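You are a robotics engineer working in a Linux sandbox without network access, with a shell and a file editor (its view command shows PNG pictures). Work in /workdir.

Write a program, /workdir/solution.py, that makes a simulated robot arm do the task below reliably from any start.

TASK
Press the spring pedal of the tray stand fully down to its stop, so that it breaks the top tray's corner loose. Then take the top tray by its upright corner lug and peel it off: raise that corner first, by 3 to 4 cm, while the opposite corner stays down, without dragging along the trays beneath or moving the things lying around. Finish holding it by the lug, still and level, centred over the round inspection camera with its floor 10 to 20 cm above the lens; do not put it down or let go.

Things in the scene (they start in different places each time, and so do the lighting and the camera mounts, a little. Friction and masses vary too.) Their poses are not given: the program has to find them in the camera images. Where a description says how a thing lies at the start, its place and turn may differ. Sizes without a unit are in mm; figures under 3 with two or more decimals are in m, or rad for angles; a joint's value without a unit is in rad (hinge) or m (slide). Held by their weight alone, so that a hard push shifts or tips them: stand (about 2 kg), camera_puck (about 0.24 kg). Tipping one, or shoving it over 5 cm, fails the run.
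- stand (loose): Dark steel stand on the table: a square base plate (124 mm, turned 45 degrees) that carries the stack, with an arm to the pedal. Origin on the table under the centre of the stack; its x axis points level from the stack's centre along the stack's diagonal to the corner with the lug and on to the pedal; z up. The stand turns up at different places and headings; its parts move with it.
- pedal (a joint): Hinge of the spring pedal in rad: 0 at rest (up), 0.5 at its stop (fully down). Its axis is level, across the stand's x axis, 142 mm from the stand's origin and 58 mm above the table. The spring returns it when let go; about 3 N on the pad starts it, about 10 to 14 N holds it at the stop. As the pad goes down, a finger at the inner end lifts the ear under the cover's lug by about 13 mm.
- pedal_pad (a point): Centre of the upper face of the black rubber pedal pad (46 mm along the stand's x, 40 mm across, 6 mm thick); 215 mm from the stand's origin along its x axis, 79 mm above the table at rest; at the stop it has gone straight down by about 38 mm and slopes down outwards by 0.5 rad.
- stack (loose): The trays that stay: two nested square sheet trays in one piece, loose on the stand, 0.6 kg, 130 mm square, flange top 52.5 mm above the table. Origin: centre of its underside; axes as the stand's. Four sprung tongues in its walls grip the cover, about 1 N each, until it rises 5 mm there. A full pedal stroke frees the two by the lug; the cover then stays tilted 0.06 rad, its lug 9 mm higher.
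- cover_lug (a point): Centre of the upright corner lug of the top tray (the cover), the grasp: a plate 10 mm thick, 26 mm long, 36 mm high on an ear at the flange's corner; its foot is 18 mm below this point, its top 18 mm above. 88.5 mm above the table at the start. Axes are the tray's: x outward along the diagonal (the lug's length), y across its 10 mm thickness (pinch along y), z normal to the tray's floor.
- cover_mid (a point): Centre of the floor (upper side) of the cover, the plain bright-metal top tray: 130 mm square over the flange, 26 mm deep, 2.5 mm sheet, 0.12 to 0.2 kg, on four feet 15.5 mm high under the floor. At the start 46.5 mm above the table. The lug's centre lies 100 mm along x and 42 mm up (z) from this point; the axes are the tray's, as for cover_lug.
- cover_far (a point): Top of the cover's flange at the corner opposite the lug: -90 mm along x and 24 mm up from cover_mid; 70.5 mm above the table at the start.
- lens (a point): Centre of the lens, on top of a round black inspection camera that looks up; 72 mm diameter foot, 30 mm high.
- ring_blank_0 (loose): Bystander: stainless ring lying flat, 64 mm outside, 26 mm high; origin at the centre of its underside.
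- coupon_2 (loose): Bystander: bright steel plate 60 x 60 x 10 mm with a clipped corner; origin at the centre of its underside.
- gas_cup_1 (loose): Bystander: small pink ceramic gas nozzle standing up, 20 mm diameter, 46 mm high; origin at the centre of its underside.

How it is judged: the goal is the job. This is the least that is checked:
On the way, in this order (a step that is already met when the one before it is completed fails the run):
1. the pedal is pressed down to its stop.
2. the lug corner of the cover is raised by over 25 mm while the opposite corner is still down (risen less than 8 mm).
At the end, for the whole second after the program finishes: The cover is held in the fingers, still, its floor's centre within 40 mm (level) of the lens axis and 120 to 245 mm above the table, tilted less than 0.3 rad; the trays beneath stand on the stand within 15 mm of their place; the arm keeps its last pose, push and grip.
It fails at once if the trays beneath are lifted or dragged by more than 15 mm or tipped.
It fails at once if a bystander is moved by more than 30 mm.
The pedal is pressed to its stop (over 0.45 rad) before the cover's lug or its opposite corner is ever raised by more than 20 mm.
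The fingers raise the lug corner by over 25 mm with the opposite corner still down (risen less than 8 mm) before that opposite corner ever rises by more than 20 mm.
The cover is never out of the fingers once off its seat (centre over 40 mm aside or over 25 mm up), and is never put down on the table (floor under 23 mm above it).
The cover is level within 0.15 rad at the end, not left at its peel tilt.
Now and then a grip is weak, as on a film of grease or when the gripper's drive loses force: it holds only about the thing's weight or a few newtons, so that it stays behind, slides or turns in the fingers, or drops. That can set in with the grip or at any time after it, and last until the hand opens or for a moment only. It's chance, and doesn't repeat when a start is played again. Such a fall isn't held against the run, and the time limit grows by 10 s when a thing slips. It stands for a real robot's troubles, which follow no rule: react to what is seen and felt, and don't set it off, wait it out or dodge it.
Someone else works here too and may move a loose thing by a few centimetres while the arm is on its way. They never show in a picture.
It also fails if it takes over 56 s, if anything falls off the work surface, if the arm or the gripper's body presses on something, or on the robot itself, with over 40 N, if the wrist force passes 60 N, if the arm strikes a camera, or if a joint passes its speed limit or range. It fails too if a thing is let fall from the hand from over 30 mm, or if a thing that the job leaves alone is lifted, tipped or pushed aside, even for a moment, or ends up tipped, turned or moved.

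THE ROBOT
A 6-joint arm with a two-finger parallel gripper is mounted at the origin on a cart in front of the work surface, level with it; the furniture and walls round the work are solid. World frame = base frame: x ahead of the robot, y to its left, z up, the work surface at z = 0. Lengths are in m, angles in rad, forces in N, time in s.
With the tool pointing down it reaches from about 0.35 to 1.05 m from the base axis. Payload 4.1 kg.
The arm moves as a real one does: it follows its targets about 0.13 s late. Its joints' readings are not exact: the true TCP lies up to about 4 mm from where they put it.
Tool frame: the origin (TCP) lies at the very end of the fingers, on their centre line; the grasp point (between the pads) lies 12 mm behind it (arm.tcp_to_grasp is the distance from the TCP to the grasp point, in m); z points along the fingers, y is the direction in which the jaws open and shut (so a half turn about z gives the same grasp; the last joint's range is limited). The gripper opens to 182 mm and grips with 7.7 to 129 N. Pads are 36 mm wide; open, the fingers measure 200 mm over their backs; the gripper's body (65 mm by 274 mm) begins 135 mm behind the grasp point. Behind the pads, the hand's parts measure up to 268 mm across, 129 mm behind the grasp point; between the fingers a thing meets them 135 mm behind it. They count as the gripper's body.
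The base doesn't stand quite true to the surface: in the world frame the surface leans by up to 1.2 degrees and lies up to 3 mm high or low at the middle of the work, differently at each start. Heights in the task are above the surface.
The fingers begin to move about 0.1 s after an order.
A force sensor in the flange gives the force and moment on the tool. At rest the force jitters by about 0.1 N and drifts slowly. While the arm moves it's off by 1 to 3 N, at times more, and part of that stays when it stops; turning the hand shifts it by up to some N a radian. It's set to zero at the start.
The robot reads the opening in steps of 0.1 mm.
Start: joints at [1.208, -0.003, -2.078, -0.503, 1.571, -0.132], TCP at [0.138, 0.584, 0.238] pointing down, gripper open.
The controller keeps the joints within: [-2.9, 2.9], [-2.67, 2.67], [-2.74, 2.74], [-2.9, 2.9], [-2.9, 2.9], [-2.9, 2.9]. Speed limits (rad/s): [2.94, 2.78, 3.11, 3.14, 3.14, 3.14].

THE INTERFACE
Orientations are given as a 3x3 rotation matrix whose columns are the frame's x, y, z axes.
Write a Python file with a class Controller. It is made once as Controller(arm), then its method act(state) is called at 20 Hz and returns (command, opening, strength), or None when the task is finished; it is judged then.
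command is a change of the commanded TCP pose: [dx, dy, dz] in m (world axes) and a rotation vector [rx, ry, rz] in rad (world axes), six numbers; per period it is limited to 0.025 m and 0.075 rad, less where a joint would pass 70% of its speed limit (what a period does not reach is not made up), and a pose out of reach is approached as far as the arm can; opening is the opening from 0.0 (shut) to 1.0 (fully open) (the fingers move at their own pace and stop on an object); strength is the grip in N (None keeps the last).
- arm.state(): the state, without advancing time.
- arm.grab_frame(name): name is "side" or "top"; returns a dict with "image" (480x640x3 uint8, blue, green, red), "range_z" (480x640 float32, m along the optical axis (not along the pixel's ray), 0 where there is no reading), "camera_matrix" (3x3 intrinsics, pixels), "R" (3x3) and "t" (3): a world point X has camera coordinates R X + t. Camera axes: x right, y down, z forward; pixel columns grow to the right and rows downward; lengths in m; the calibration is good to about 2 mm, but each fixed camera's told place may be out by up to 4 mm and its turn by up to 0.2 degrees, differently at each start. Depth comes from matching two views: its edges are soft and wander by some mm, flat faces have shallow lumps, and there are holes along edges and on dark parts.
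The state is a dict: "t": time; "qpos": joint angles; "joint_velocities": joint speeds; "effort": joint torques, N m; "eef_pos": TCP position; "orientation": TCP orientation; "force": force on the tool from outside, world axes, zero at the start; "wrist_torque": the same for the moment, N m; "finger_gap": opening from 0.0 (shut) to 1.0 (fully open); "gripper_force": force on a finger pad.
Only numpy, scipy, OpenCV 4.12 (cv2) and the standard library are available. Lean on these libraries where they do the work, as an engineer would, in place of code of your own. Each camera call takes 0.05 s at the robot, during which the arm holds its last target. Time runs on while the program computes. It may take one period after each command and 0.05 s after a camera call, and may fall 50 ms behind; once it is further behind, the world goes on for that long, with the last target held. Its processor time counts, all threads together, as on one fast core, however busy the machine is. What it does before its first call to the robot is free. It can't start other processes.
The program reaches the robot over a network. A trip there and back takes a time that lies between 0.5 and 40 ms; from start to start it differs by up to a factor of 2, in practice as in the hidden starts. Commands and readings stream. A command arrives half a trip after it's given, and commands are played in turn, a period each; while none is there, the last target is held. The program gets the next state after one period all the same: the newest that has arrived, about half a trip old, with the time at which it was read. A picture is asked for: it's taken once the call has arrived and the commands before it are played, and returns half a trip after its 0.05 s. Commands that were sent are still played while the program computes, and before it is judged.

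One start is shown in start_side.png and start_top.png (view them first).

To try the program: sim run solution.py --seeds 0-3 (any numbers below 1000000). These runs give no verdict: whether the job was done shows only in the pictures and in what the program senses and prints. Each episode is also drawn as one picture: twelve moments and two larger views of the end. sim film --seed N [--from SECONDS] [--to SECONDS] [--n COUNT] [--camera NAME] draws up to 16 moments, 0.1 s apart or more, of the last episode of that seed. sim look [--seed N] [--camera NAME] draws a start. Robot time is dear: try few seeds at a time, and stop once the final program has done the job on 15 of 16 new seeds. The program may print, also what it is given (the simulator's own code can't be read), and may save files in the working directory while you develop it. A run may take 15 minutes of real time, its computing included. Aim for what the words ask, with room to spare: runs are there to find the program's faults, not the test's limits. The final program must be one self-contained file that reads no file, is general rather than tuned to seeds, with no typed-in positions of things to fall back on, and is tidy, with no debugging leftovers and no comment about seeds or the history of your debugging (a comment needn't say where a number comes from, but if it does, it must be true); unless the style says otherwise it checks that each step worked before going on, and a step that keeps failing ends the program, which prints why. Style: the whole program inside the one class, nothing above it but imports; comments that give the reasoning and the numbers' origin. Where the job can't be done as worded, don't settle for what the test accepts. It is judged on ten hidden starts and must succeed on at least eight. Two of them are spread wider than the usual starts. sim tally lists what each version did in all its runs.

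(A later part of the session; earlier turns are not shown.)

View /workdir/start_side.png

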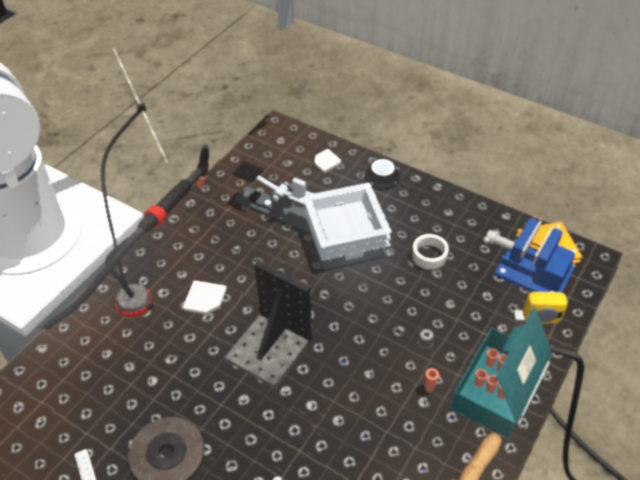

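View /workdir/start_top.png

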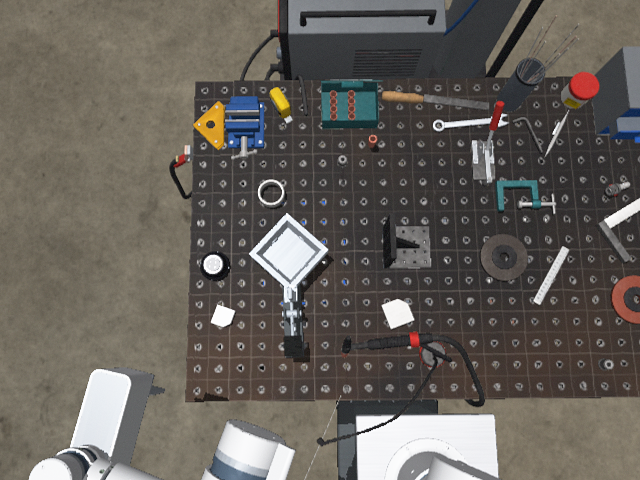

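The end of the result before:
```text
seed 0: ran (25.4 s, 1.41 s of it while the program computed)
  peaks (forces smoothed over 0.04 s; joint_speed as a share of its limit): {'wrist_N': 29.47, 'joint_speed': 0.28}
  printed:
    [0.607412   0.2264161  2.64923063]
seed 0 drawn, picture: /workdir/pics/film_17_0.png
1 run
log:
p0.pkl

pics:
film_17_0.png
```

View /workdir/pics/film_17_0.png

```bash
cd /workdir; python3 -c "import matplotlib" ; cat > l.py <<'E'
import pickle,sys,numpy as np,cv2
np.set_printoptions(precision=2,suppress=True,linewidth=200)
log,fr,S=pickle.load(open(sys.argv[1],'rb'))
Si=np.linalg.inv(S)
for i,(ph,st,cmd,op) in enumerate(log):
    if ph in('go',) and i%10 or ph in('up','carry','lift','over') and i%4:continue
    print(ph,'%.2f'%st['t'],(Si@np.r_[st['eef_pos'],1])[:3]*1000,(st['eef_pos']-cmd[:3,3])*1000,'F',S[:3,:3].T@st['force'],'M',S[:3,:3].T@st['wrist_torque'],'%.1f %.1f %.1f'%(op*182,st['finger_gap']*182,st['gripper_force']))
ims=[np.vstack([f[0]['image'][120:440,130:450],f[1]['image'][20:340,180:500]]) for _,_,f in fr[1:]]
cv2.imwrite('a.png',np.vstack([np.hstack(ims[:4]),np.hstack(ims[4:8])]))
E
python3 l.py log/p0.pkl
```

View /workdir/a.png

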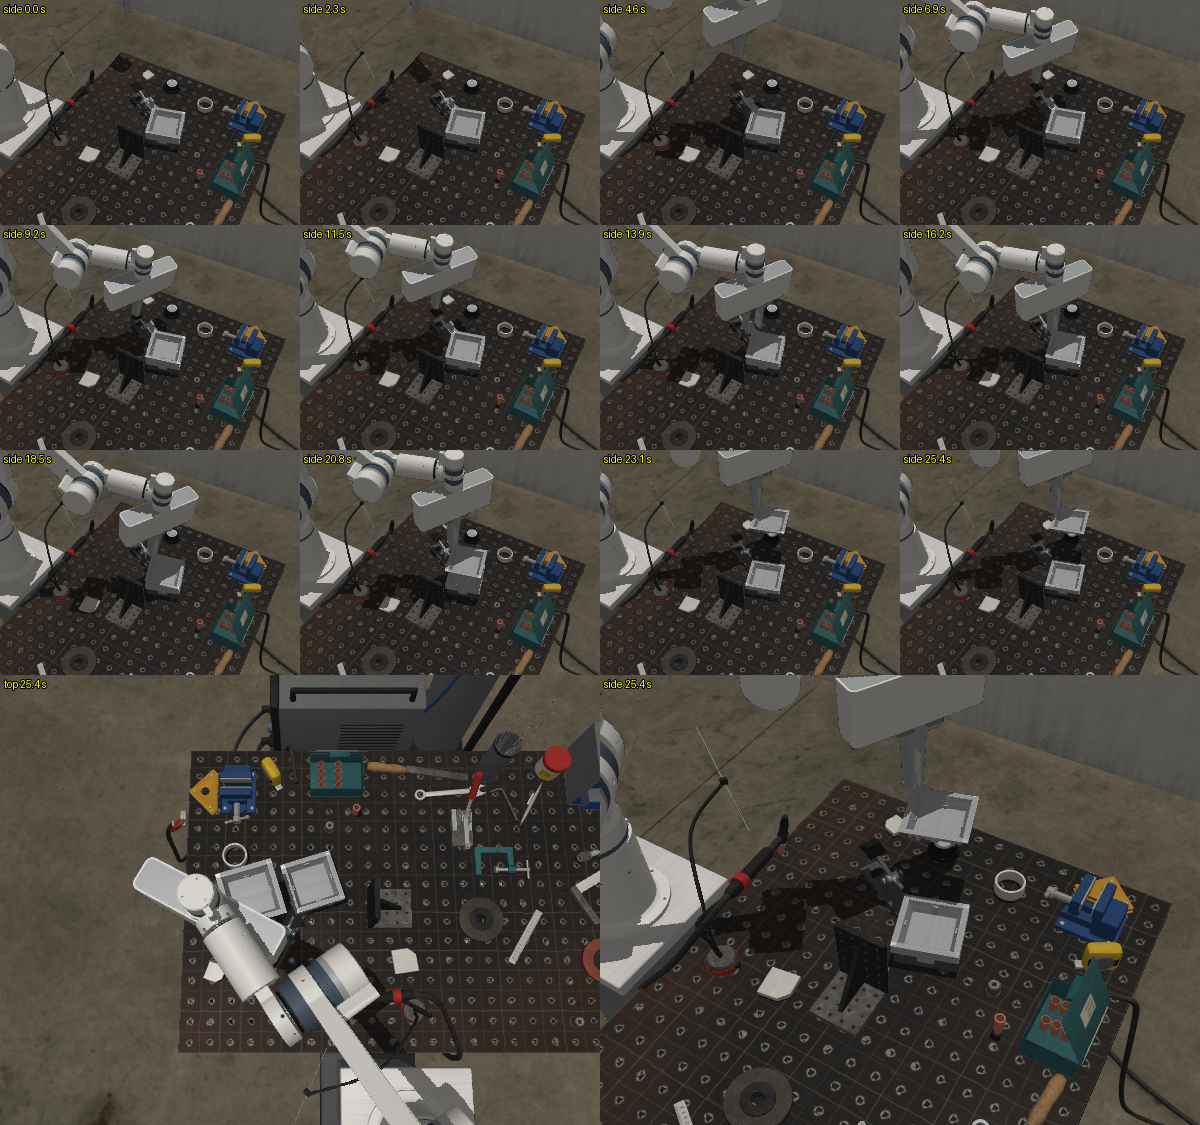

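```text
 0.00 [584.02 -94.9  234.05] [0. 0. 0.] F [0. 0. 0.] M [-0.  0.  0.] 182.0 182.0 0.0
go 1.86 [574.91 -95.61 238.65] [-5.97  9.02  3.59] F [-0.21  0.32 -0.6 ] M [-0.01 -0.02  0.  ] 0.0 95.0 0.0
go 2.36 [528.54 -82.51 238.5 ] [-11.61  11.41   0.33] F [-1.14 -0.63 -1.39] M [-0.08  0.11 -0.01] 0.0 0.4 0.0
go 2.86 [457.26 -65.37 242.78] [-15.65  14.79   0.07] F [-4.88  0.16 -0.66] M [-0.09  0.3  -0.03] 0.0 0.4 0.0
go 3.36 [372.77 -43.61 246.24] [-17.64  14.47  -1.62] F [-8.78  3.11 -1.85] M [-0.03  0.54 -0.03] 0.0 0.4 0.0
go 3.86 [292.1  -20.33 248.54] [-18.74  10.2   -4.13] F [-11.35   4.84  -2.07] M [ 0.11  0.75 -0.03] 0.0 0.4 0.0
go 4.36 [226.32  -7.01 255.17] [-11.8    7.09  -1.01] F [-12.18   7.81  -3.41] M [ 0.27  0.87 -0.05] 0.0 0.4 0.0
go 4.86 [190.01  -1.26 258.17] [-2.44  2.53  0.39] F [-12.83   9.61  -3.1 ] M [ 0.36  0.91 -0.06] 0.0 0.4 0.0
go 5.36 [188.53  -1.96 224.14] [18.24 -8.14 43.39] F [-13.05   9.42  -0.45] M [ 0.39  0.91 -0.07] 0.0 0.4 0.0
go 5.86 [223.7    1.11 106.9 ] [ 5.41 -4.42  3.4 ] F [-12.79   9.2   -4.12] M [ 0.37  0.93 -0.05] 0.0 0.4 0.0
hover 6.42 [230.51  -0.7  103.94] [0.27 0.43 0.49] F [-12.71   9.13  -3.04] M [ 0.32  0.9  -0.06] 0.0 0.4 0.0
hover 6.47 [230.59  -0.68 103.89] [0.19 0.45 0.45] F [-12.45   8.59  -2.3 ] M [ 0.34  0.9  -0.08] 0.0 0.4 0.0
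hover 6.53 [230.65  -0.65 103.86] [0.12 0.45 0.41] F [-12.72   9.08  -2.88] M [ 0.35  0.9  -0.06] 0.0 0.4 0.0
hover 6.58 [230.69  -0.63 103.83] [0.08 0.45 0.38] F [-12.72   9.07  -2.77] M [ 0.35  0.88 -0.06] 0.0 0.4 0.0
press 6.62 [230.71  -0.62 103.81] [0.06 0.45 1.36] F [-12.43   9.18  -2.56] M [ 0.35  0.89 -0.07] 0.0 0.4 0.0
press 6.67 [230.62  -0.74 103.86] [0.19 0.51 2.41] F [-12.56   8.86  -2.43] M [ 0.33  0.89 -0.08] 0.0 0.4 0.0
press 6.72 [230.42  -1.   103.96] [0.49 0.64 3.52] F [-13.1    8.62  -2.55] M [ 0.33  0.89 -0.06] 0.0 0.4 0.0
press 6.78 [230.19  -1.29 104.05] [0.83 0.79 4.61] F [-12.43   9.26  -2.66] M [ 0.37  0.88 -0.07] 0.0 0.4 0.0
press 6.83 [230.01  -1.52 103.84] [1.1  0.91 5.4 ] F [-12.5    8.81  -2.25] M [ 0.33  0.87 -0.06] 0.0 0.4 0.0
press 6.88 [229.98  -1.55 103.03] [1.14 0.93 5.59] F [-12.11   8.97  -2.18] M [ 0.33  0.85 -0.06] 0.0 0.4 0.0
press 6.92 [230.07  -1.4  101.76] [0.99 0.86 5.31] F [-11.73   8.71  -2.02] M [ 0.33  0.87 -0.06] 0.0 0.4 0.0
press 6.97 [230.23  -1.18 100.26] [0.75 0.76 4.82] F [-12.01   9.12  -2.07] M [ 0.36  0.86 -0.05] 0.0 0.4 0.0
press 7.03 [230.38  -0.97  98.75] [0.52 0.65 4.31] F [-12.69   9.61  -3.17] M [ 0.37  0.89 -0.05] 0.0 0.4 0.0
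press 7.08 [230.49  -0.8   97.33] [0.33 0.57 3.89] F [-12.25   9.19  -2.35] M [ 0.35  0.89 -0.05] 0.0 0.4 0.0
press 7.12 [230.55  -0.69  96.05] [0.23 0.53 3.6 ] F [-11.88   9.23  -1.88] M [ 0.34  0.88 -0.06] 0.0 0.4 0.0
press 7.17 [230.58  -0.64  94.88] [0.18 0.51 3.43] F [-11.88   8.75  -2.3 ] M [ 0.34  0.88 -0.06] 0.0 0.4 0.0
press 7.22 [230.59  -0.61  93.79] [0.16 0.5  3.34] F [-12.37   8.72  -2.47] M [ 0.33  0.9  -0.06] 0.0 0.4 0.0
press 7.28 [230.58  -0.61  92.75] [0.16 0.5  3.3 ] F [-12.86   8.74  -2.98] M [ 0.33  0.9  -0.06] 0.0 0.4 0.0
press 7.33 [230.58  -0.6   91.73] [0.16 0.5  3.28] F [-13.05   9.08  -2.61] M [ 0.37  0.89 -0.06] 0.0 0.4 0.0
press 7.38 [230.57  -0.59  90.72] [0.17 0.5  3.27] F [-13.12   9.01  -2.52] M [ 0.35  0.88 -0.06] 0.0 0.4 0.0
press 7.42 [230.56  -0.58  89.71] [0.16 0.5  3.26] F [-12.39   9.4   -3.  ] M [ 0.35  0.89 -0.07] 0.0 0.4 0.0
press 7.47 [230.56  -0.57  88.7 ] [0.16 0.5  3.25] F [-13.13   9.12  -2.98] M [ 0.34  0.91 -0.07] 0.0 0.4 0.0
press 7.53 [230.56  -0.56  87.7 ] [0.16 0.5  3.25] F [-12.85   8.94  -1.17] M [ 0.38  0.78 -0.04] 0.0 0.4 0.8
press 7.58 [230.57  -0.62  86.76] [0.18 0.57 3.31] F [-10.     9.09   0.69] M [ 0.5  -0.09 -0.03] 0.0 0.4 1.7
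press 7.62 [230.8   -0.68  85.77] [0.01 0.74 3.32] F [-9.44  9.91  0.33] M [ 0.7  -0.17  0.  ] 0.0 0.4 1.8
press 7.67 [230.95  -0.68  84.75] [-0.13  0.83  3.3 ] F [-8.41  9.86  1.38] M [ 0.65 -0.45 -0.02] 0.0 0.4 2.0
press 7.72 [231.07  -0.69  83.73] [-0.23  0.91  3.28] F [-7.5   9.87  1.29] M [ 0.62 -0.7  -0.02] 0.0 0.4 2.2
press 7.78 [231.17  -0.71  82.72] [-0.3   0.98  3.27] F [-6.5   9.57  2.62] M [ 0.69 -1.09  0.02] 0.0 0.4 2.8
press 7.83 [231.31  -0.74  81.7 ] [-0.42  1.08  3.26] F [-5.85 10.27  2.89] M [ 0.75 -1.31  0.01] 0.0 0.4 3.0
press 7.88 [231.41  -0.77  80.7 ] [-0.49  1.16  3.26] F [-6.12  9.31  3.21] M [ 0.56 -1.25 -0.02] 0.0 0.4 3.1
press 7.92 [231.38  -0.85  79.76] [-0.43  1.23  3.32] F [-6.1   9.25  3.36] M [ 0.51 -1.26 -0.02] 0.0 0.4 3.2
press 7.97 [231.35  -0.91  78.81] [-0.37  1.29  3.37] F [-5.79 10.14  3.28] M [ 0.48 -1.29 -0.03] 0.0 0.4 3.3
press 8.03 [231.34  -0.96  77.85] [-0.34  1.33  3.41] F [-5.98  9.61  3.45] M [ 0.45 -1.31 -0.04] 0.0 0.4 3.3
press 8.07 [231.34  -1.    76.88] [-0.32  1.38  3.45] F [-5.96  8.59  3.55] M [ 0.42 -1.32 -0.04] 0.0 0.4 3.4
press 8.12 [231.34  -1.02  75.9 ] [-0.31  1.41  3.47] F [-5.51  9.13  3.87] M [ 0.41 -1.34 -0.05] 0.0 0.4 3.5
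press 8.18 [231.33  -1.04  74.92] [-0.3   1.43  3.49] F [-5.58  9.02  3.86] M [ 0.39 -1.36 -0.05] 0.0 0.4 3.6
press 8.22 [231.33  -1.05  73.94] [-0.29  1.45  3.5 ] F [-5.48  9.54  4.47] M [ 0.38 -1.37 -0.05] 0.0 0.4 3.7
press 8.28 [231.32  -1.06  72.95] [-0.28  1.47  3.52] F [-5.63  9.33  4.15] M [ 0.39 -1.4  -0.05] 0.0 0.4 3.7
press 8.32 [231.31  -1.07  71.97] [-0.26  1.48  3.53] F [-5.87 10.45  4.84] M [ 0.39 -1.39 -0.04] 0.0 0.4 3.8
press 8.38 [231.31  -1.08  70.98] [-0.26  1.5   3.54] F [-5.67  9.93  3.89] M [ 0.38 -1.39 -0.05] 0.0 0.4 3.9
press 8.43 [231.3   -1.08  69.99] [-0.25  1.51  3.55] F [-5.46  9.71  4.47] M [ 0.37 -1.42 -0.05] 0.0 0.4 4.0
press 8.47 [231.3   -1.09  69.  ] [-0.25  1.52  3.56] F [-5.69  9.59  4.69] M [ 0.37 -1.4  -0.05] 0.0 0.4 4.1
press 8.53 [231.29  -1.09  68.01] [-0.24  1.53  3.57] F [-5.34  9.3   4.25] M [ 0.37 -1.42 -0.06] 0.0 0.4 4.1
press 8.57 [231.29  -1.09  67.01] [-0.23  1.54  3.58] F [-5.61  9.4   4.17] M [ 0.37 -1.42 -0.06] 0.0 0.4 4.2
press 8.62 [231.28  -1.09  66.03] [-0.22  1.55  3.59] F [-5.88  9.98  4.02] M [ 0.39 -1.44 -0.05] 0.0 0.4 4.3
press 8.68 [231.27  -1.09  65.03] [-0.22  1.56  3.6 ] F [-5.54  9.67  4.23] M [ 0.39 -1.43 -0.06] 0.0 0.4 4.3
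press 8.72 [231.26  -1.09  64.04] [-0.21  1.56  3.6 ] F [-5.84  9.17  4.86] M [ 0.38 -1.44 -0.05] 0.0 0.4 4.4
press 8.78 [231.24  -1.1   63.05] [-0.19  1.57  3.62] F [-6.63  8.85  4.18] M [ 0.35 -1.39 -0.06] 0.0 0.4 4.3
press 8.82 [231.18  -1.11  62.08] [-0.13  1.56  3.64] F [-6.4   9.46  3.93] M [ 0.48 -1.11 -0.02] 0.0 0.4 4.2
press 8.88 [231.15  -1.13  61.1 ] [-0.09  1.57  3.66] F [-6.85  9.82  4.2 ] M [ 0.49 -1.07 -0.03] 0.0 0.4 4.3
press 8.93 [231.11  -1.14  60.13] [-0.05  1.58  3.69] F [-7.2  10.12  5.43] M [ 0.55 -0.96 -0.01] 0.0 0.4 4.3
press 8.97 [231.06  -1.16  59.16] [-0.    1.59  3.72] F [-8.22 11.23  5.41] M [ 0.66 -0.83  0.  ] 0.0 0.4 4.3
press 9.03 [231.01  -1.19  58.19] [0.05 1.59 3.15] F [-8.18 11.32  5.48] M [ 0.73 -0.69  0.01] 0.0 0.4 4.3
press 9.07 [230.98  -1.19  57.29] [0.08 1.59 2.65] F [-9.08 11.37  5.47] M [ 0.71 -0.44  0.01] 0.0 0.4 4.2
press 9.12 [230.95  -1.2   56.59] [0.11 1.59 2.35] F [-9.41 10.92  5.83] M [ 0.74 -0.33  0.03] 0.0 0.4 4.2
press 9.18 [230.91  -1.22  56.06] [0.15 1.6  2.23] F [-9.69 11.21  5.91] M [ 0.8  -0.28  0.03] 0.0 0.4 4.2
press 9.22 [230.88  -1.24  55.66] [0.2  1.61 2.22] F [-9.83 11.99  5.79] M [ 0.91 -0.26  0.04] 0.0 0.4 4.2
press 9.28 [230.85  -1.27  55.29] [0.23 1.62 2.25] F [-9.91 11.46  6.65] M [ 0.96 -0.2   0.06] 0.0 0.4 4.2
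press 9.32 [230.82  -1.28  54.93] [0.27 1.62 2.29] F [-10.33  11.61   6.36] M [ 1.02 -0.13  0.07] 0.0 0.4 4.2
press 9.38 [230.79  -1.3   54.56] [0.3  1.63 2.32] F [-10.97  11.5    6.32] M [ 1.06 -0.06  0.08] 0.0 0.4 4.2
press 9.43 [230.76  -1.32  54.19] [0.34 1.63 2.35] F [-10.86  12.15   6.37] M [1.11 0.02 0.1 ] 0.0 0.4 4.1
press 9.47 [230.74  -1.33  53.81] [0.37 1.64 2.37] F [-11.65  12.2    6.31] M [1.15 0.1  0.11] 0.0 0.4 4.1
press 9.53 [230.7   -1.35  53.43] [0.4  1.64 2.4 ] F [-11.99  12.32   6.03] M [1.21 0.17 0.12] 0.0 0.4 4.1
press 9.57 [230.67  -1.37  53.06] [0.44 1.65 2.42] F [-12.    12.62   6.29] M [1.25 0.25 0.12] 0.0 0.4 4.1
press 9.62 [230.64  -1.39  52.67] [0.47 1.65 2.44] F [-12.54  12.53   6.94] M [1.29 0.33 0.12] 0.0 0.4 4.1
press 9.68 [230.62  -1.41  52.3 ] [0.51 1.67 2.46] F [-12.65  13.78   6.98] M [1.34 0.39 0.15] 0.0 0.4 4.0
press 9.72 [230.59  -1.43  51.92] [0.54 1.67 2.48] F [-12.79  13.56   6.54] M [1.37 0.45 0.15] 0.0 0.4 4.0
press 9.78 [230.56  -1.45  51.54] [0.58 1.68 2.5 ] F [-13.06  13.78   7.11] M [1.39 0.51 0.15] 0.0 0.4 4.0
press 9.82 [230.53  -1.47  51.16] [0.61 1.69 2.53] F [-13.77  13.6    7.07] M [1.44 0.57 0.15] 0.0 0.4 4.0
press 9.88 [230.5   -1.49  50.79] [0.65 1.7  2.55] F [-13.51  13.5    7.44] M [1.45 0.63 0.15] 0.0 0.4 4.0
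press 9.93 [230.47  -1.51  50.41] [0.68 1.71 2.57] F [-14.26  13.51   7.8 ] M [1.46 0.68 0.15] 0.0 0.4 4.0
press 9.97 [230.44  -1.57  50.06] [0.74 1.74 2.62] F [-12.9   15.14  11.12] M [1.76 0.32 0.21] 0.0 0.4 5.5
press 10.03 [230.35  -1.73  49.81] [0.9  1.85 2.77] F [-11.56  15.04  13.35] M [ 1.82 -0.22  0.24] 0.0 0.4 7.2
press 10.07 [230.23  -1.93  49.6 ] [1.09 1.97 2.97] F [-10.07  15.36  17.19] M [ 1.93 -0.73  0.25] 0.0 0.4 8.8
press 10.12 [230.12  -2.12  49.41] [1.29 2.09 3.18] F [-9.04 14.79 19.8 ] M [ 1.97 -1.27  0.26] 0.0 0.4 10.4
press 10.18 [230.    -2.32  49.22] [1.48 2.22 2.99] F [-8.2  15.28 22.94] M [ 2.01 -1.78  0.26] 0.0 0.4 12.0
press 10.22 [229.9   -2.49  49.06] [1.65 2.32 2.83] F [-6.82 15.58 25.32] M [ 2.07 -2.16  0.28] 0.0 0.4 13.3
press 10.28 [229.83  -2.6   48.97] [1.76 2.38 2.74] F [-6.93 15.9  26.25] M [ 2.07 -2.36  0.28] 0.0 0.4 13.8
press 10.32 [229.8   -2.65  48.95] [1.81 2.41 2.72] F [-6.28 15.55 26.53] M [ 2.06 -2.43  0.27] 0.0 0.4 13.9
press 10.38 [229.78  -2.68  48.96] [1.84 2.42 2.73] F [-6.55 15.46 26.2 ] M [ 2.02 -2.43  0.27] 0.0 0.4 13.8
press 10.43 [229.78  -2.68  48.96] [1.85 2.43 2.74] F [-6.71 15.57 26.01] M [ 2.04 -2.42  0.26] 0.0 0.4 13.8
press 10.47 [229.78  -2.68  48.97] [1.85 2.43 2.74] F [-6.52 15.89 26.07] M [ 2.06 -2.43  0.28] 0.0 0.4 13.8
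press 10.53 [229.78  -2.69  48.97] [1.85 2.43 2.74] F [-6.34 15.69 25.83] M [ 2.05 -2.44  0.26] 0.0 0.4 13.8
up 10.79 [229.78  -2.68  48.97] [ 1.85  2.43 -1.55] F [-6.3  15.75 25.77] M [ 2.06 -2.43  0.28] 0.0 0.4 13.8
up 10.99 [231.8   0.   52.8] [ -1.2    0.98 -14.22] F [-14.96   5.06   4.56] M [-0.7   1.1  -0.27] 0.0 0.4 3.3
up 11.19 [234.31   3.02  68.8 ] [ -4.84  -0.67 -18.81] F [-13.75   7.22   0.86] M [-0.21  1.3  -0.16] 0.0 0.4 1.8
up 11.39 [234.27   2.66  88.27] [ -4.63  -0.59 -13.26] F [-12.93   9.61  -2.72] M [ 0.38  0.97 -0.05] 0.0 0.4 0.0
up 11.59 [232.13  -0.33 102.44] [ -4.61   2.8  -11.81] F [-12.41   8.46  -2.1 ] M [ 0.29  0.92 -0.07] 0.0 0.4 0.0
up 11.79 [230.04  -0.68 127.78] [-15.91   9.62 -30.24] F [-11.64   9.68  -4.43] M [ 0.34  0.86 -0.03] 0.0 0.4 0.0
up 11.99 [213.95  -5.76 162.05] [-15.29  14.69   4.44] F [-11.66   8.57  -0.53] M [ 0.3   0.73 -0.09] 45.0 4.5 0.0
up 12.19 [178.78  -0.57 155.52] [-36.55  20.16   8.54] F [-12.42   9.75  -1.75] M [ 0.35  0.72 -0.08] 45.0 42.2 0.0
up 12.39 [124.03   0.02 143.41] [-25.04  13.37   4.08] F [-12.72   9.03  -2.46] M [ 0.34  0.76 -0.09] 45.0 45.0 0.0
up 12.59 [ 98.95   0.57 137.73] [-4.96  2.03 -1.36] F [-12.82   8.67  -1.37] M [ 0.31  0.64 -0.12] 45.0 45.0 0.0
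up 12.79 [ 95.18  -0.48 139.7 ] [-1.13  1.15  0.6 ] F [-12.8    8.32  -0.85] M [ 0.31  0.56 -0.12] 45.0 45.0 0.0
over 13.11 [ 93.63  -0.82 140.4 ] [0.55 0.59 4.3 ] F [-13.03   8.94  -0.54] M [ 0.35  0.55 -0.12] 45.0 45.0 0.0
over 13.31 [ 90.73  -3.78 137.28] [ 5.14  1.39 13.11] F [-12.76   9.95  -0.56] M [ 0.38  0.52 -0.13] 45.0 45.0 0.0
over 13.51 [ 92.    -2.21 121.32] [ 4.13  0.15 13.29] F [-12.39   8.7   -0.38] M [ 0.34  0.54 -0.13] 45.0 45.0 0.0
over 13.71 [ 94.18   0.33 103.05] [ 1.73 -1.39  8.57] F [-13.07   9.47  -0.93] M [ 0.34  0.59 -0.14] 45.0 45.0 0.0
over 13.91 [94.75  1.09 91.86] [ 1.15 -1.88  2.64] F [-12.33   9.32  -0.27] M [ 0.32  0.54 -0.12] 45.0 45.0 0.0
over 14.11 [94.58  0.94 89.9 ] [ 1.37 -1.81  0.68] F [-12.23   9.05  -0.14] M [ 0.34  0.54 -0.11] 45.0 45.0 0.0
over 14.31 [95.41  0.24 89.96] [ 0.97 -0.8   0.75] F [-12.33   9.19  -0.33] M [ 0.33  0.53 -0.13] 45.0 45.0 0.0
close 14.46 [96.33 -0.39 89.95] [0.45 0.19 0.75] F [-13.13   9.66  -0.61] M [ 0.35  0.55 -0.12] 44.0 45.0 0.0
close 14.51 [96.46 -0.49 89.95] [0.38 0.34 0.75] F [-12.86   9.27  -0.13] M [ 0.34  0.55 -0.13] 43.0 45.0 0.0
close 14.56 [96.55 -0.54 89.95] [0.33 0.42 0.75] F [-13.06   9.88  -0.24] M [ 0.35  0.55 -0.13] 42.0 44.4 0.0
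close 14.61 [96.59 -0.57 89.95] [0.31 0.47 0.75] F [-12.97   9.76  -0.45] M [ 0.34  0.56 -0.13] 41.0 43.5 0.0
close 14.66 [96.61 -0.58 89.94] [0.3  0.49 0.75] F [-12.72   9.83  -0.68] M [ 0.35  0.53 -0.13] 40.0 42.6 0.0
close 14.71 [96.62 -0.59 89.95] [0.29 0.5  0.75] F [-13.18   9.57  -0.64] M [ 0.35  0.56 -0.14] 39.0 41.6 0.0
close 14.76 [96.62 -0.59 89.94] [0.29 0.51 0.75] F [-13.13   9.67  -0.78] M [ 0.34  0.55 -0.11] 38.0 40.6 0.0
close 14.81 [96.62 -0.59 89.95] [0.29 0.51 0.75] F [-13.22   9.42  -0.65] M [ 0.36  0.56 -0.13] 37.0 39.7 0.0
close 14.86 [96.62 -0.59 89.94] [0.29 0.5  0.75] F [-12.95   9.8   -0.62] M [ 0.37  0.56 -0.12] 36.0 38.6 0.0
close 14.91 [96.62 -0.59 89.95] [0.29 0.5  0.75] F [-12.8    9.57  -0.67] M [ 0.35  0.56 -0.11] 35.0 37.7 0.0
close 14.96 [96.62 -0.59 89.94] [0.29 0.5  0.75] F [-12.82   9.45  -0.64] M [ 0.34  0.56 -0.13] 34.0 36.6 0.0
close 15.01 [96.62 -0.59 89.95] [0.29 0.51 0.75] F [-12.72   9.75  -0.47] M [ 0.34  0.55 -0.12] 33.0 35.7 0.0
close 15.06 [96.62 -0.59 89.94] [0.29 0.51 0.75] F [-12.77   9.23  -0.82] M [ 0.34  0.56 -0.11] 32.0 34.6 0.0
close 15.11 [96.62 -0.59 89.94] [0.29 0.5  0.75] F [-13.18   9.44  -1.02] M [ 0.35  0.56 -0.11] 31.0 33.7 0.0
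close 15.16 [96.62 -0.59 89.95] [0.29 0.51 0.75] F [-12.98   9.6   -0.8 ] M [ 0.35  0.56 -0.12] 30.0 32.6 0.0
close 15.21 [96.62 -0.59 89.94] [0.29 0.5  0.75] F [-12.93   9.79  -0.9 ] M [ 0.35  0.55 -0.12] 29.0 31.7 0.0
close 15.26 [96.62 -0.59 89.95] [0.29 0.51 0.75] F [-12.86   9.79  -0.61] M [ 0.35  0.56 -0.13] 28.0 30.6 0.0
close 15.31 [96.62 -0.59 89.95] [0.29 0.51 0.75] F [-12.89   9.65  -0.61] M [ 0.35  0.56 -0.12] 27.0 29.7 0.0
close 15.36 [96.62 -0.59 89.94] [0.29 0.5  0.75] F [-13.12   9.78  -0.67] M [ 0.36  0.56 -0.11] 26.0 28.6 0.0
close 15.41 [96.62 -0.59 89.94] [0.29 0.5  0.75] F [-13.16   9.79  -0.41] M [ 0.34  0.56 -0.11] 25.0 27.6 0.0
close 15.46 [96.62 -0.59 89.94] [0.29 0.51 0.75] F [-13.16   9.47  -0.34] M [ 0.36  0.56 -0.13] 24.0 26.6 0.0
close 15.51 [96.62 -0.59 89.95] [0.29 0.51 0.75] F [-13.02   9.86  -0.81] M [ 0.35  0.56 -0.13] 23.0 25.6 0.0
close 15.56 [96.62 -0.59 89.94] [0.29 0.51 0.75] F [-12.98  10.06  -0.47] M [ 0.35  0.55 -0.13] 22.0 24.7 0.0
close 15.61 [96.62 -0.59 89.94] [0.29 0.5  0.75] F [-12.79  10.    -0.79] M [ 0.35  0.55 -0.13] 21.0 23.6 0.0
close 15.66 [96.62 -0.59 89.95] [0.29 0.51 0.75] F [-13.1    9.66  -1.02] M [ 0.35  0.57 -0.13] 20.0 22.7 0.0
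close 15.71 [96.62 -0.59 89.95] [0.29 0.51 0.75] F [-12.99   9.44  -0.49] M [ 0.35  0.56 -0.11] 19.0 21.6 0.0
close 15.76 [96.62 -0.59 89.95] [0.29 0.51 0.75] F [-13.29   9.54  -0.42] M [ 0.35  0.55 -0.13] 18.0 20.7 0.0
close 15.81 [96.62 -0.59 89.94] [0.29 0.5  0.75] F [-13.2   10.11  -0.6 ] M [ 0.34  0.56 -0.14] 17.0 19.6 0.0
close 15.86 [96.62 -0.59 89.95] [0.29 0.5  0.75] F [-13.02   9.81  -0.68] M [ 0.34  0.56 -0.12] 16.0 18.7 0.0
close 15.91 [96.62 -0.59 89.95] [0.29 0.5  0.75] F [-12.71   9.5   -0.68] M [ 0.35  0.55 -0.13] 15.0 17.6 0.0
close 15.96 [96.62 -0.59 89.94] [0.29 0.51 0.75] F [-13.01   9.81  -0.62] M [ 0.34  0.57 -0.13] 14.0 16.7 0.0
close 16.01 [96.62 -0.59 89.95] [0.29 0.5  0.75] F [-13.     9.57  -0.62] M [ 0.34  0.55 -0.12] 13.0 15.6 0.0
close 16.06 [96.62 -0.59 89.94] [0.29 0.5  0.75] F [-13.29   9.64  -0.82] M [ 0.35  0.56 -0.12] 12.0 14.7 0.0
close 16.11 [96.62 -0.59 89.94] [0.29 0.5  0.75] F [-13.     9.88  -0.97] M [ 0.35  0.56 -0.13] 11.0 13.6 0.0
close 16.16 [96.62 -0.58 89.94] [0.29 0.5  0.75] F [-12.94   9.68  -0.78] M [ 0.42  0.56 -0.11] 10.0 12.6 0.1
close 16.21 [96.62 -0.58 89.94] [0.28 0.5  0.74] F [-12.45  10.33  -0.53] M [ 0.48  0.44 -0.11] 9.0 11.6 0.3
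close 16.26 [96.62 -0.58 89.94] [0.28 0.5  0.75] F [-12.71   9.92  -0.39] M [ 0.49  0.45 -0.12] 8.0 10.6 0.2
grip 16.31 [96.62 -0.64 89.97] [0.31 0.55 0.78] F [-13.11   8.59  -0.2 ] M [-0.09  0.53 -0.03] 0.0 9.9 28.3
grip 16.36 [96.62 -0.61 89.96] [0.3  0.52 0.77] F [-12.96   9.04  -0.13] M [ 0.15  0.54 -0.04] 0.0 9.8 72.2
grip 16.41 [96.62 -0.61 89.96] [0.3  0.52 0.76] F [-12.73   9.48  -0.27] M [ 0.19  0.53 -0.05] 0.0 9.7 100.0
grip 16.46 [96.62 -0.6  89.95] [0.29 0.52 0.76] F [-13.04   9.46  -0.33] M [ 0.2   0.54 -0.08] 0.0 9.7 100.0
grip 16.51 [96.62 -0.6  89.95] [0.29 0.52 0.76] F [-12.72   9.33  -0.54] M [ 0.18  0.54 -0.06] 0.0 9.7 100.0
grip 16.56 [96.62 -0.6  89.95] [0.29 0.52 0.76] F [-12.81   9.53  -0.46] M [ 0.2   0.55 -0.06] 0.0 9.7 100.0
grip 16.61 [96.62 -0.6  89.95] [0.29 0.52 0.76] F [-12.96   9.16  -0.75] M [ 0.18  0.54 -0.06] 0.0 9.7 100.0
grip 16.66 [96.62 -0.6  89.95] [0.29 0.52 0.76] F [-12.93   9.36  -0.35] M [ 0.18  0.56 -0.05] 0.0 9.7 100.0
grip 16.71 [96.62 -0.6  89.95] [0.29 0.52 0.76] F [-13.06   9.08  -0.22] M [ 0.18  0.54 -0.06] 0.0 9.7 100.0
grip 16.76 [96.62 -0.6  89.95] [0.29 0.52 0.76] F [-12.67   9.17  -0.43] M [ 0.18  0.54 -0.07] 0.0 9.7 100.0
grip 16.81 [96.62 -0.6  89.95] [0.29 0.52 0.76] F [-12.32   9.21  -0.55] M [ 0.2   0.55 -0.05] 0.0 9.7 100.0
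grip 16.86 [96.62 -0.6  89.95] [0.29 0.52 0.76] F [-12.86   9.35  -0.36] M [ 0.18  0.53 -0.08] 0.0 9.7 100.0
grip 16.91 [96.62 -0.6  89.95] [0.29 0.52 0.76] F [-13.02   9.26  -0.29] M [ 0.19  0.54 -0.07] 0.0 9.7 100.0
grip 16.96 [96.62 -0.6  89.95] [0.29 0.52 0.76] F [-12.73   9.31  -0.45] M [ 0.17  0.54 -0.07] 0.0 9.7 100.0
grip 17.01 [96.62 -0.6  89.95] [0.29 0.52 0.76] F [-12.93   9.25  -0.44] M [ 0.2   0.54 -0.07] 0.0 9.7 100.0
grip 17.06 [96.62 -0.6  89.95] [0.3  0.52 0.76] F [-12.73   9.08  -0.23] M [ 0.18  0.56 -0.07] 0.0 9.7 100.0
peel 17.23 [96.62 -0.6  89.95] [0.29 0.52 0.76] F [-12.99   9.52  -0.37] M [ 0.19  0.56 -0.04] 0.0 9.7 100.0
peel 17.27 [96.63 -0.6  89.95] [ 0.08  0.64 -0.11] F [-12.76   9.08  -0.57] M [ 0.19  0.55 -0.07] 0.0 9.7 100.0
peel 17.32 [96.62 -0.6  89.95] [-0.12  0.76 -0.98] F [-12.82   9.38  -0.86] M [ 0.18  0.55 -0.06] 0.0 9.7 100.0
peel 17.38 [96.7  -0.5  89.89] [-0.45  0.84 -1.91] F [-14.68   8.02   1.2 ] M [-0.16  0.99 -0.02] 0.0 9.7 100.0
peel 17.43 [97.66  0.52 89.06] [-2.    0.53 -3.6 ] F [-14.5    6.44  15.39] M [-0.98  1.99  0.13] 0.0 9.7 100.0
peel 17.48 [98.05  1.01 89.04] [-2.8   0.4  -4.49] F [-17.04   6.74  16.94] M [-0.89  2.76  0.04] 0.0 9.7 100.0
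peel 17.52 [98.47  0.96 89.57] [-3.37  0.77 -4.82] F [-19.74   8.45  10.38] M [-0.41  3.46 -0.03] 0.0 9.7 100.0
peel 17.57 [99.17  0.71 90.12] [-4.1   1.45 -5.12] F [-19.14   7.82   7.28] M [-0.4   3.52  0.09] 0.0 9.7 100.0
peel 17.62 [99.55  0.57 90.7 ] [-4.6   1.88 -5.39] F [-19.24   7.3    5.47] M [-0.36  3.64  0.08] 0.0 9.7 100.0
peel 17.68 [99.66  0.66 91.27] [-4.98  1.99 -5.69] F [-18.5    7.93   5.84] M [-0.21  3.63  0.05] 0.0 9.7 100.0
peel 17.73 [99.53  0.74 91.95] [-5.15  1.99 -5.86] F [-17.76   7.55   6.31] M [-0.15  3.57  0.07] 0.0 9.7 100.0
peel 17.77 [99.34  0.75 92.72] [-5.23  2.02 -5.95] F [-18.13   7.11   6.3 ] M [-0.19  3.57  0.06] 0.0 9.7 100.0
peel 17.82 [99.13  0.73 93.52] [-5.29  2.08 -6.  ] F [-18.42   7.16   6.52] M [-0.22  3.51  0.05] 0.0 9.7 100.0
peel 17.88 [98.95  0.69 94.32] [-5.36  2.16 -6.05] F [-17.92   7.16   5.63] M [-0.19  3.42  0.03] 0.0 9.7 100.0
peel 17.93 [98.77  0.65 95.12] [-5.44  2.25 -6.1 ] F [-17.85   7.12   6.24] M [-0.18  3.35  0.02] 0.0 9.7 100.0
peel 17.98 [98.59  0.61 95.9 ] [-5.54  2.34 -6.16] F [-17.16   7.59   7.02] M [-0.14  3.21 -0.01] 0.0 9.7 100.0
peel 18.02 [98.45  0.59 96.68] [-5.66  2.44 -6.24] F [-17.3    7.74   7.27] M [-0.06  3.02 -0.02] 0.0 9.7 100.0
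peel 18.07 [98.29  0.59 97.44] [-5.8   2.51 -6.32] F [-16.05   7.57   7.65] M [ 0.07  2.78 -0.04] 0.0 9.7 100.0
peel 18.12 [98.16  0.6  98.19] [-5.96  2.58 -6.41] F [-15.34   8.32   7.55] M [ 0.21  2.63 -0.04] 0.0 9.7 100.0
peel 18.18 [97.94  0.62 98.96] [-6.06  2.62 -6.48] F [-15.4    8.53   6.81] M [ 0.24  2.56 -0.05] 0.0 9.7 100.0
peel 18.23 [97.71  0.61 99.75] [-6.13  2.66 -6.53] F [-14.94   9.96   7.13] M [ 0.29  2.51 -0.04] 0.0 9.7 100.0
peel 18.27 [ 97.44   0.62 100.54] [-6.18  2.69 -6.58] F [-15.1    9.26   6.89] M [ 0.29  2.49 -0.04] 0.0 9.7 100.0
peel 18.32 [ 97.17   0.62 101.32] [-6.24  2.72 -6.63] F [-15.73   9.63   7.18] M [ 0.33  2.52 -0.07] 0.0 9.7 100.0
peel 18.38 [ 96.89   0.62 102.11] [-6.29  2.75 -6.69] F [-14.8    9.13   7.44] M [ 0.3   2.43 -0.05] 0.0 9.7 100.0
peel 18.43 [ 96.62   0.62 102.89] [-6.34  2.78 -6.74] F [-14.54   9.35   7.41] M [ 0.31  2.41 -0.06] 0.0 9.7 100.0
peel 18.48 [ 96.33   0.62 103.67] [-6.39  2.8  -6.79] F [-15.33   8.86   6.8 ] M [ 0.28  2.42 -0.07] 0.0 9.7 100.0
peel 18.52 [ 96.03   0.62 104.45] [-6.44  2.83 -6.84] F [-14.93   9.26   7.26] M [ 0.29  2.34 -0.05] 0.0 9.7 100.0
peel 18.57 [ 95.74   0.62 105.23] [-6.49  2.85 -6.89] F [-14.7    8.91   7.  ] M [ 0.3   2.36 -0.05] 0.0 9.7 100.0
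peel 18.62 [ 95.45   0.61 106.02] [-6.55  2.89 -6.93] F [-13.78   8.73   4.97] M [ 0.31  2.26 -0.05] 0.0 9.7 100.0
peel 18.68 [ 95.16   0.61 106.83] [-6.61  2.93 -6.94] F [-14.46   8.64   5.49] M [ 0.32  2.25 -0.03] 0.0 9.7 100.0
peel 18.73 [ 94.86   0.6  107.65] [-6.34  2.79 -6.11] F [-13.78   9.29   4.55] M [ 0.36  2.17 -0.07] 0.0 9.7 100.0
peel 18.77 [ 94.39   0.49 108.48] [-5.87  2.65 -5.29] F [-14.08   9.23   3.86] M [ 0.4   1.96 -0.09] 0.0 9.7 100.0
peel 18.82 [ 94.11   0.4  108.97] [-5.58  2.59 -4.8 ] F [-13.91   9.14   3.04] M [ 0.44  1.84 -0.08] 0.0 9.7 100.0
peel 18.88 [ 94.06   0.48 109.1 ] [-5.58  2.5  -4.67] F [-14.31   9.45   2.96] M [ 0.37  1.93 -0.05] 0.0 9.7 100.0
peel 18.93 [ 94.18   0.55 109.08] [-5.71  2.49 -4.69] F [-14.61   9.18   3.53] M [ 0.29  2.05 -0.05] 0.0 9.7 100.0
peel 18.98 [ 94.27   0.59 109.05] [-5.81  2.5  -4.72] F [-14.39   9.45   3.68] M [ 0.27  2.03 -0.04] 0.0 9.7 100.0
peel 19.02 [ 94.3    0.6  109.04] [-5.84  2.5  -4.73] F [-14.78   9.17   3.73] M [ 0.27  2.02 -0.04] 0.0 9.7 100.0
peel 19.07 [ 94.3    0.61 109.04] [-5.85  2.5  -4.73] F [-15.04   9.41   3.94] M [ 0.28  2.05 -0.05] 0.0 9.7 100.0
lift 19.34 [ 94.44   0.73 109.04] [-6.02  2.45 -7.59] F [-14.54   8.8    3.51] M [ 0.16  2.09 -0.01] 0.0 9.7 100.0
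lift 19.54 [ 96.51   1.16 113.7 ] [ -8.06   3.   -13.49] F [-12.19   8.77  -4.95] M [ 0.28  0.71 -0.09] 0.0 9.7 100.0
lift 19.74 [ 90.53  -0.31 130.49] [-2.09  1.29 -8.33] F [-12.16   9.47  -3.9 ] M [ 0.32  0.82 -0.08] 0.0 9.7 100.0
lift 19.94 [ 88.17  -0.81 142.37] [ 0.23  0.49 -1.42] F [-12.33   9.28  -3.69] M [ 0.35  0.77 -0.07] 0.0 9.7 100.0
lift 20.14 [ 88.18  -0.63 144.47] [0.14 0.3  0.68] F [-12.29   9.05  -4.02] M [ 0.33  0.78 -0.08] 0.0 9.7 100.0
lift 20.46 [ 88.33  -0.56 144.45] [ 1.52 -0.45 -0.77] F [-12.43   8.83  -5.21] M [ 0.35  0.81 -0.07] 0.0 9.7 100.0
lift 20.66 [ 82.9   -1.98 153.14] [14.46 -5.56  1.  ] F [-15.03   9.21  -3.59] M [ 0.36  0.8  -0.13] 0.0 9.7 100.0
lift 20.86 [ 95.01  -0.46 156.64] [ 4.61 -1.99  3.12] F [-11.6    9.91  -1.99] M [ 0.37  0.12 -0.15] 0.0 9.7 100.0
lift 21.06 [ 96.16  -1.06 156.96] [ 3.89 -0.92  3.45] F [-13.06   9.65  -2.  ] M [ 0.33  0.31 -0.15] 0.0 9.7 100.0
carry 21.38 [100.26  -1.37 155.05] [ 2.57 -3.71 -0.41] F [-13.23   9.33  -0.79] M [ 0.35  0.35 -0.14] 0.0 9.7 100.0
carry 21.57 [108.64  -6.31 155.76] [ 3.66 -9.72 -5.23] F [-13.7    8.7   -2.43] M [ 0.32  0.41 -0.16] 0.0 9.7 100.0
carry 21.77 [125.01 -16.41 161.18] [  3.25 -14.72  -8.11] F [-13.32   8.76  -2.42] M [ 0.35  0.34 -0.14] 0.0 9.7 100.0
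carry 21.98 [143.36 -34.66 173.09] [  6.75 -15.85  -6.04] F [-12.67   9.81  -1.29] M [ 0.33  0.31 -0.15] 0.0 9.7 100.0
carry 22.18 [165.64 -52.85 183.4 ] [  6.95 -15.63  -5.74] F [-13.08   9.46  -2.28] M [ 0.33  0.3  -0.15] 0.0 9.7 100.0
carry 22.38 [187.15 -70.27 193.21] [  6.07 -13.16  -4.67] F [-12.37   7.88  -1.73] M [ 0.28  0.26 -0.14] 0.0 9.7 100.0
carry 22.57 [204.76 -84.53 201.78] [ 4.31 -8.74 -2.3 ] F [-12.31   9.06  -1.32] M [ 0.31  0.27 -0.15] 0.0 9.7 100.0
carry 22.77 [215.88 -93.68 207.93] [ 2.04 -2.96  1.06] F [-13.02   8.94  -1.98] M [ 0.27  0.25 -0.15] 0.0 9.7 100.0
carry 22.98 [219.27 -96.36 209.81] [0.45 0.66 2.87] F [-13.     8.73  -1.6 ] M [ 0.31  0.28 -0.13] 0.0 9.7 100.0
carry 23.18 [219.39 -96.05 208.45] [0.19 0.47 1.5 ] F [-12.75   9.41  -2.22] M [ 0.33  0.31 -0.16] 0.0 9.7 100.0
carry 23.38 [219.45 -95.93 207.7 ] [0.09 0.4  0.75] F [-12.6    8.94  -2.12] M [ 0.32  0.29 -0.15] 0.0 9.7 100.0
carry 23.57 [219.45 -95.92 207.61] [0.08 0.39 0.66] F [-12.72   9.07  -1.73] M [ 0.31  0.29 -0.16] 0.0 9.7 100.0
carry 23.77 [219.46 -95.91 207.58] [0.07 0.39 0.63] F [-12.79   9.15  -1.72] M [ 0.31  0.29 -0.14] 0.0 9.7 100.0
Traceback (most recent call last):
  File "<string>", line 1, in <module>
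    import matplotlib
ModuleNotFoundError: No module named 'matplotlib'
```

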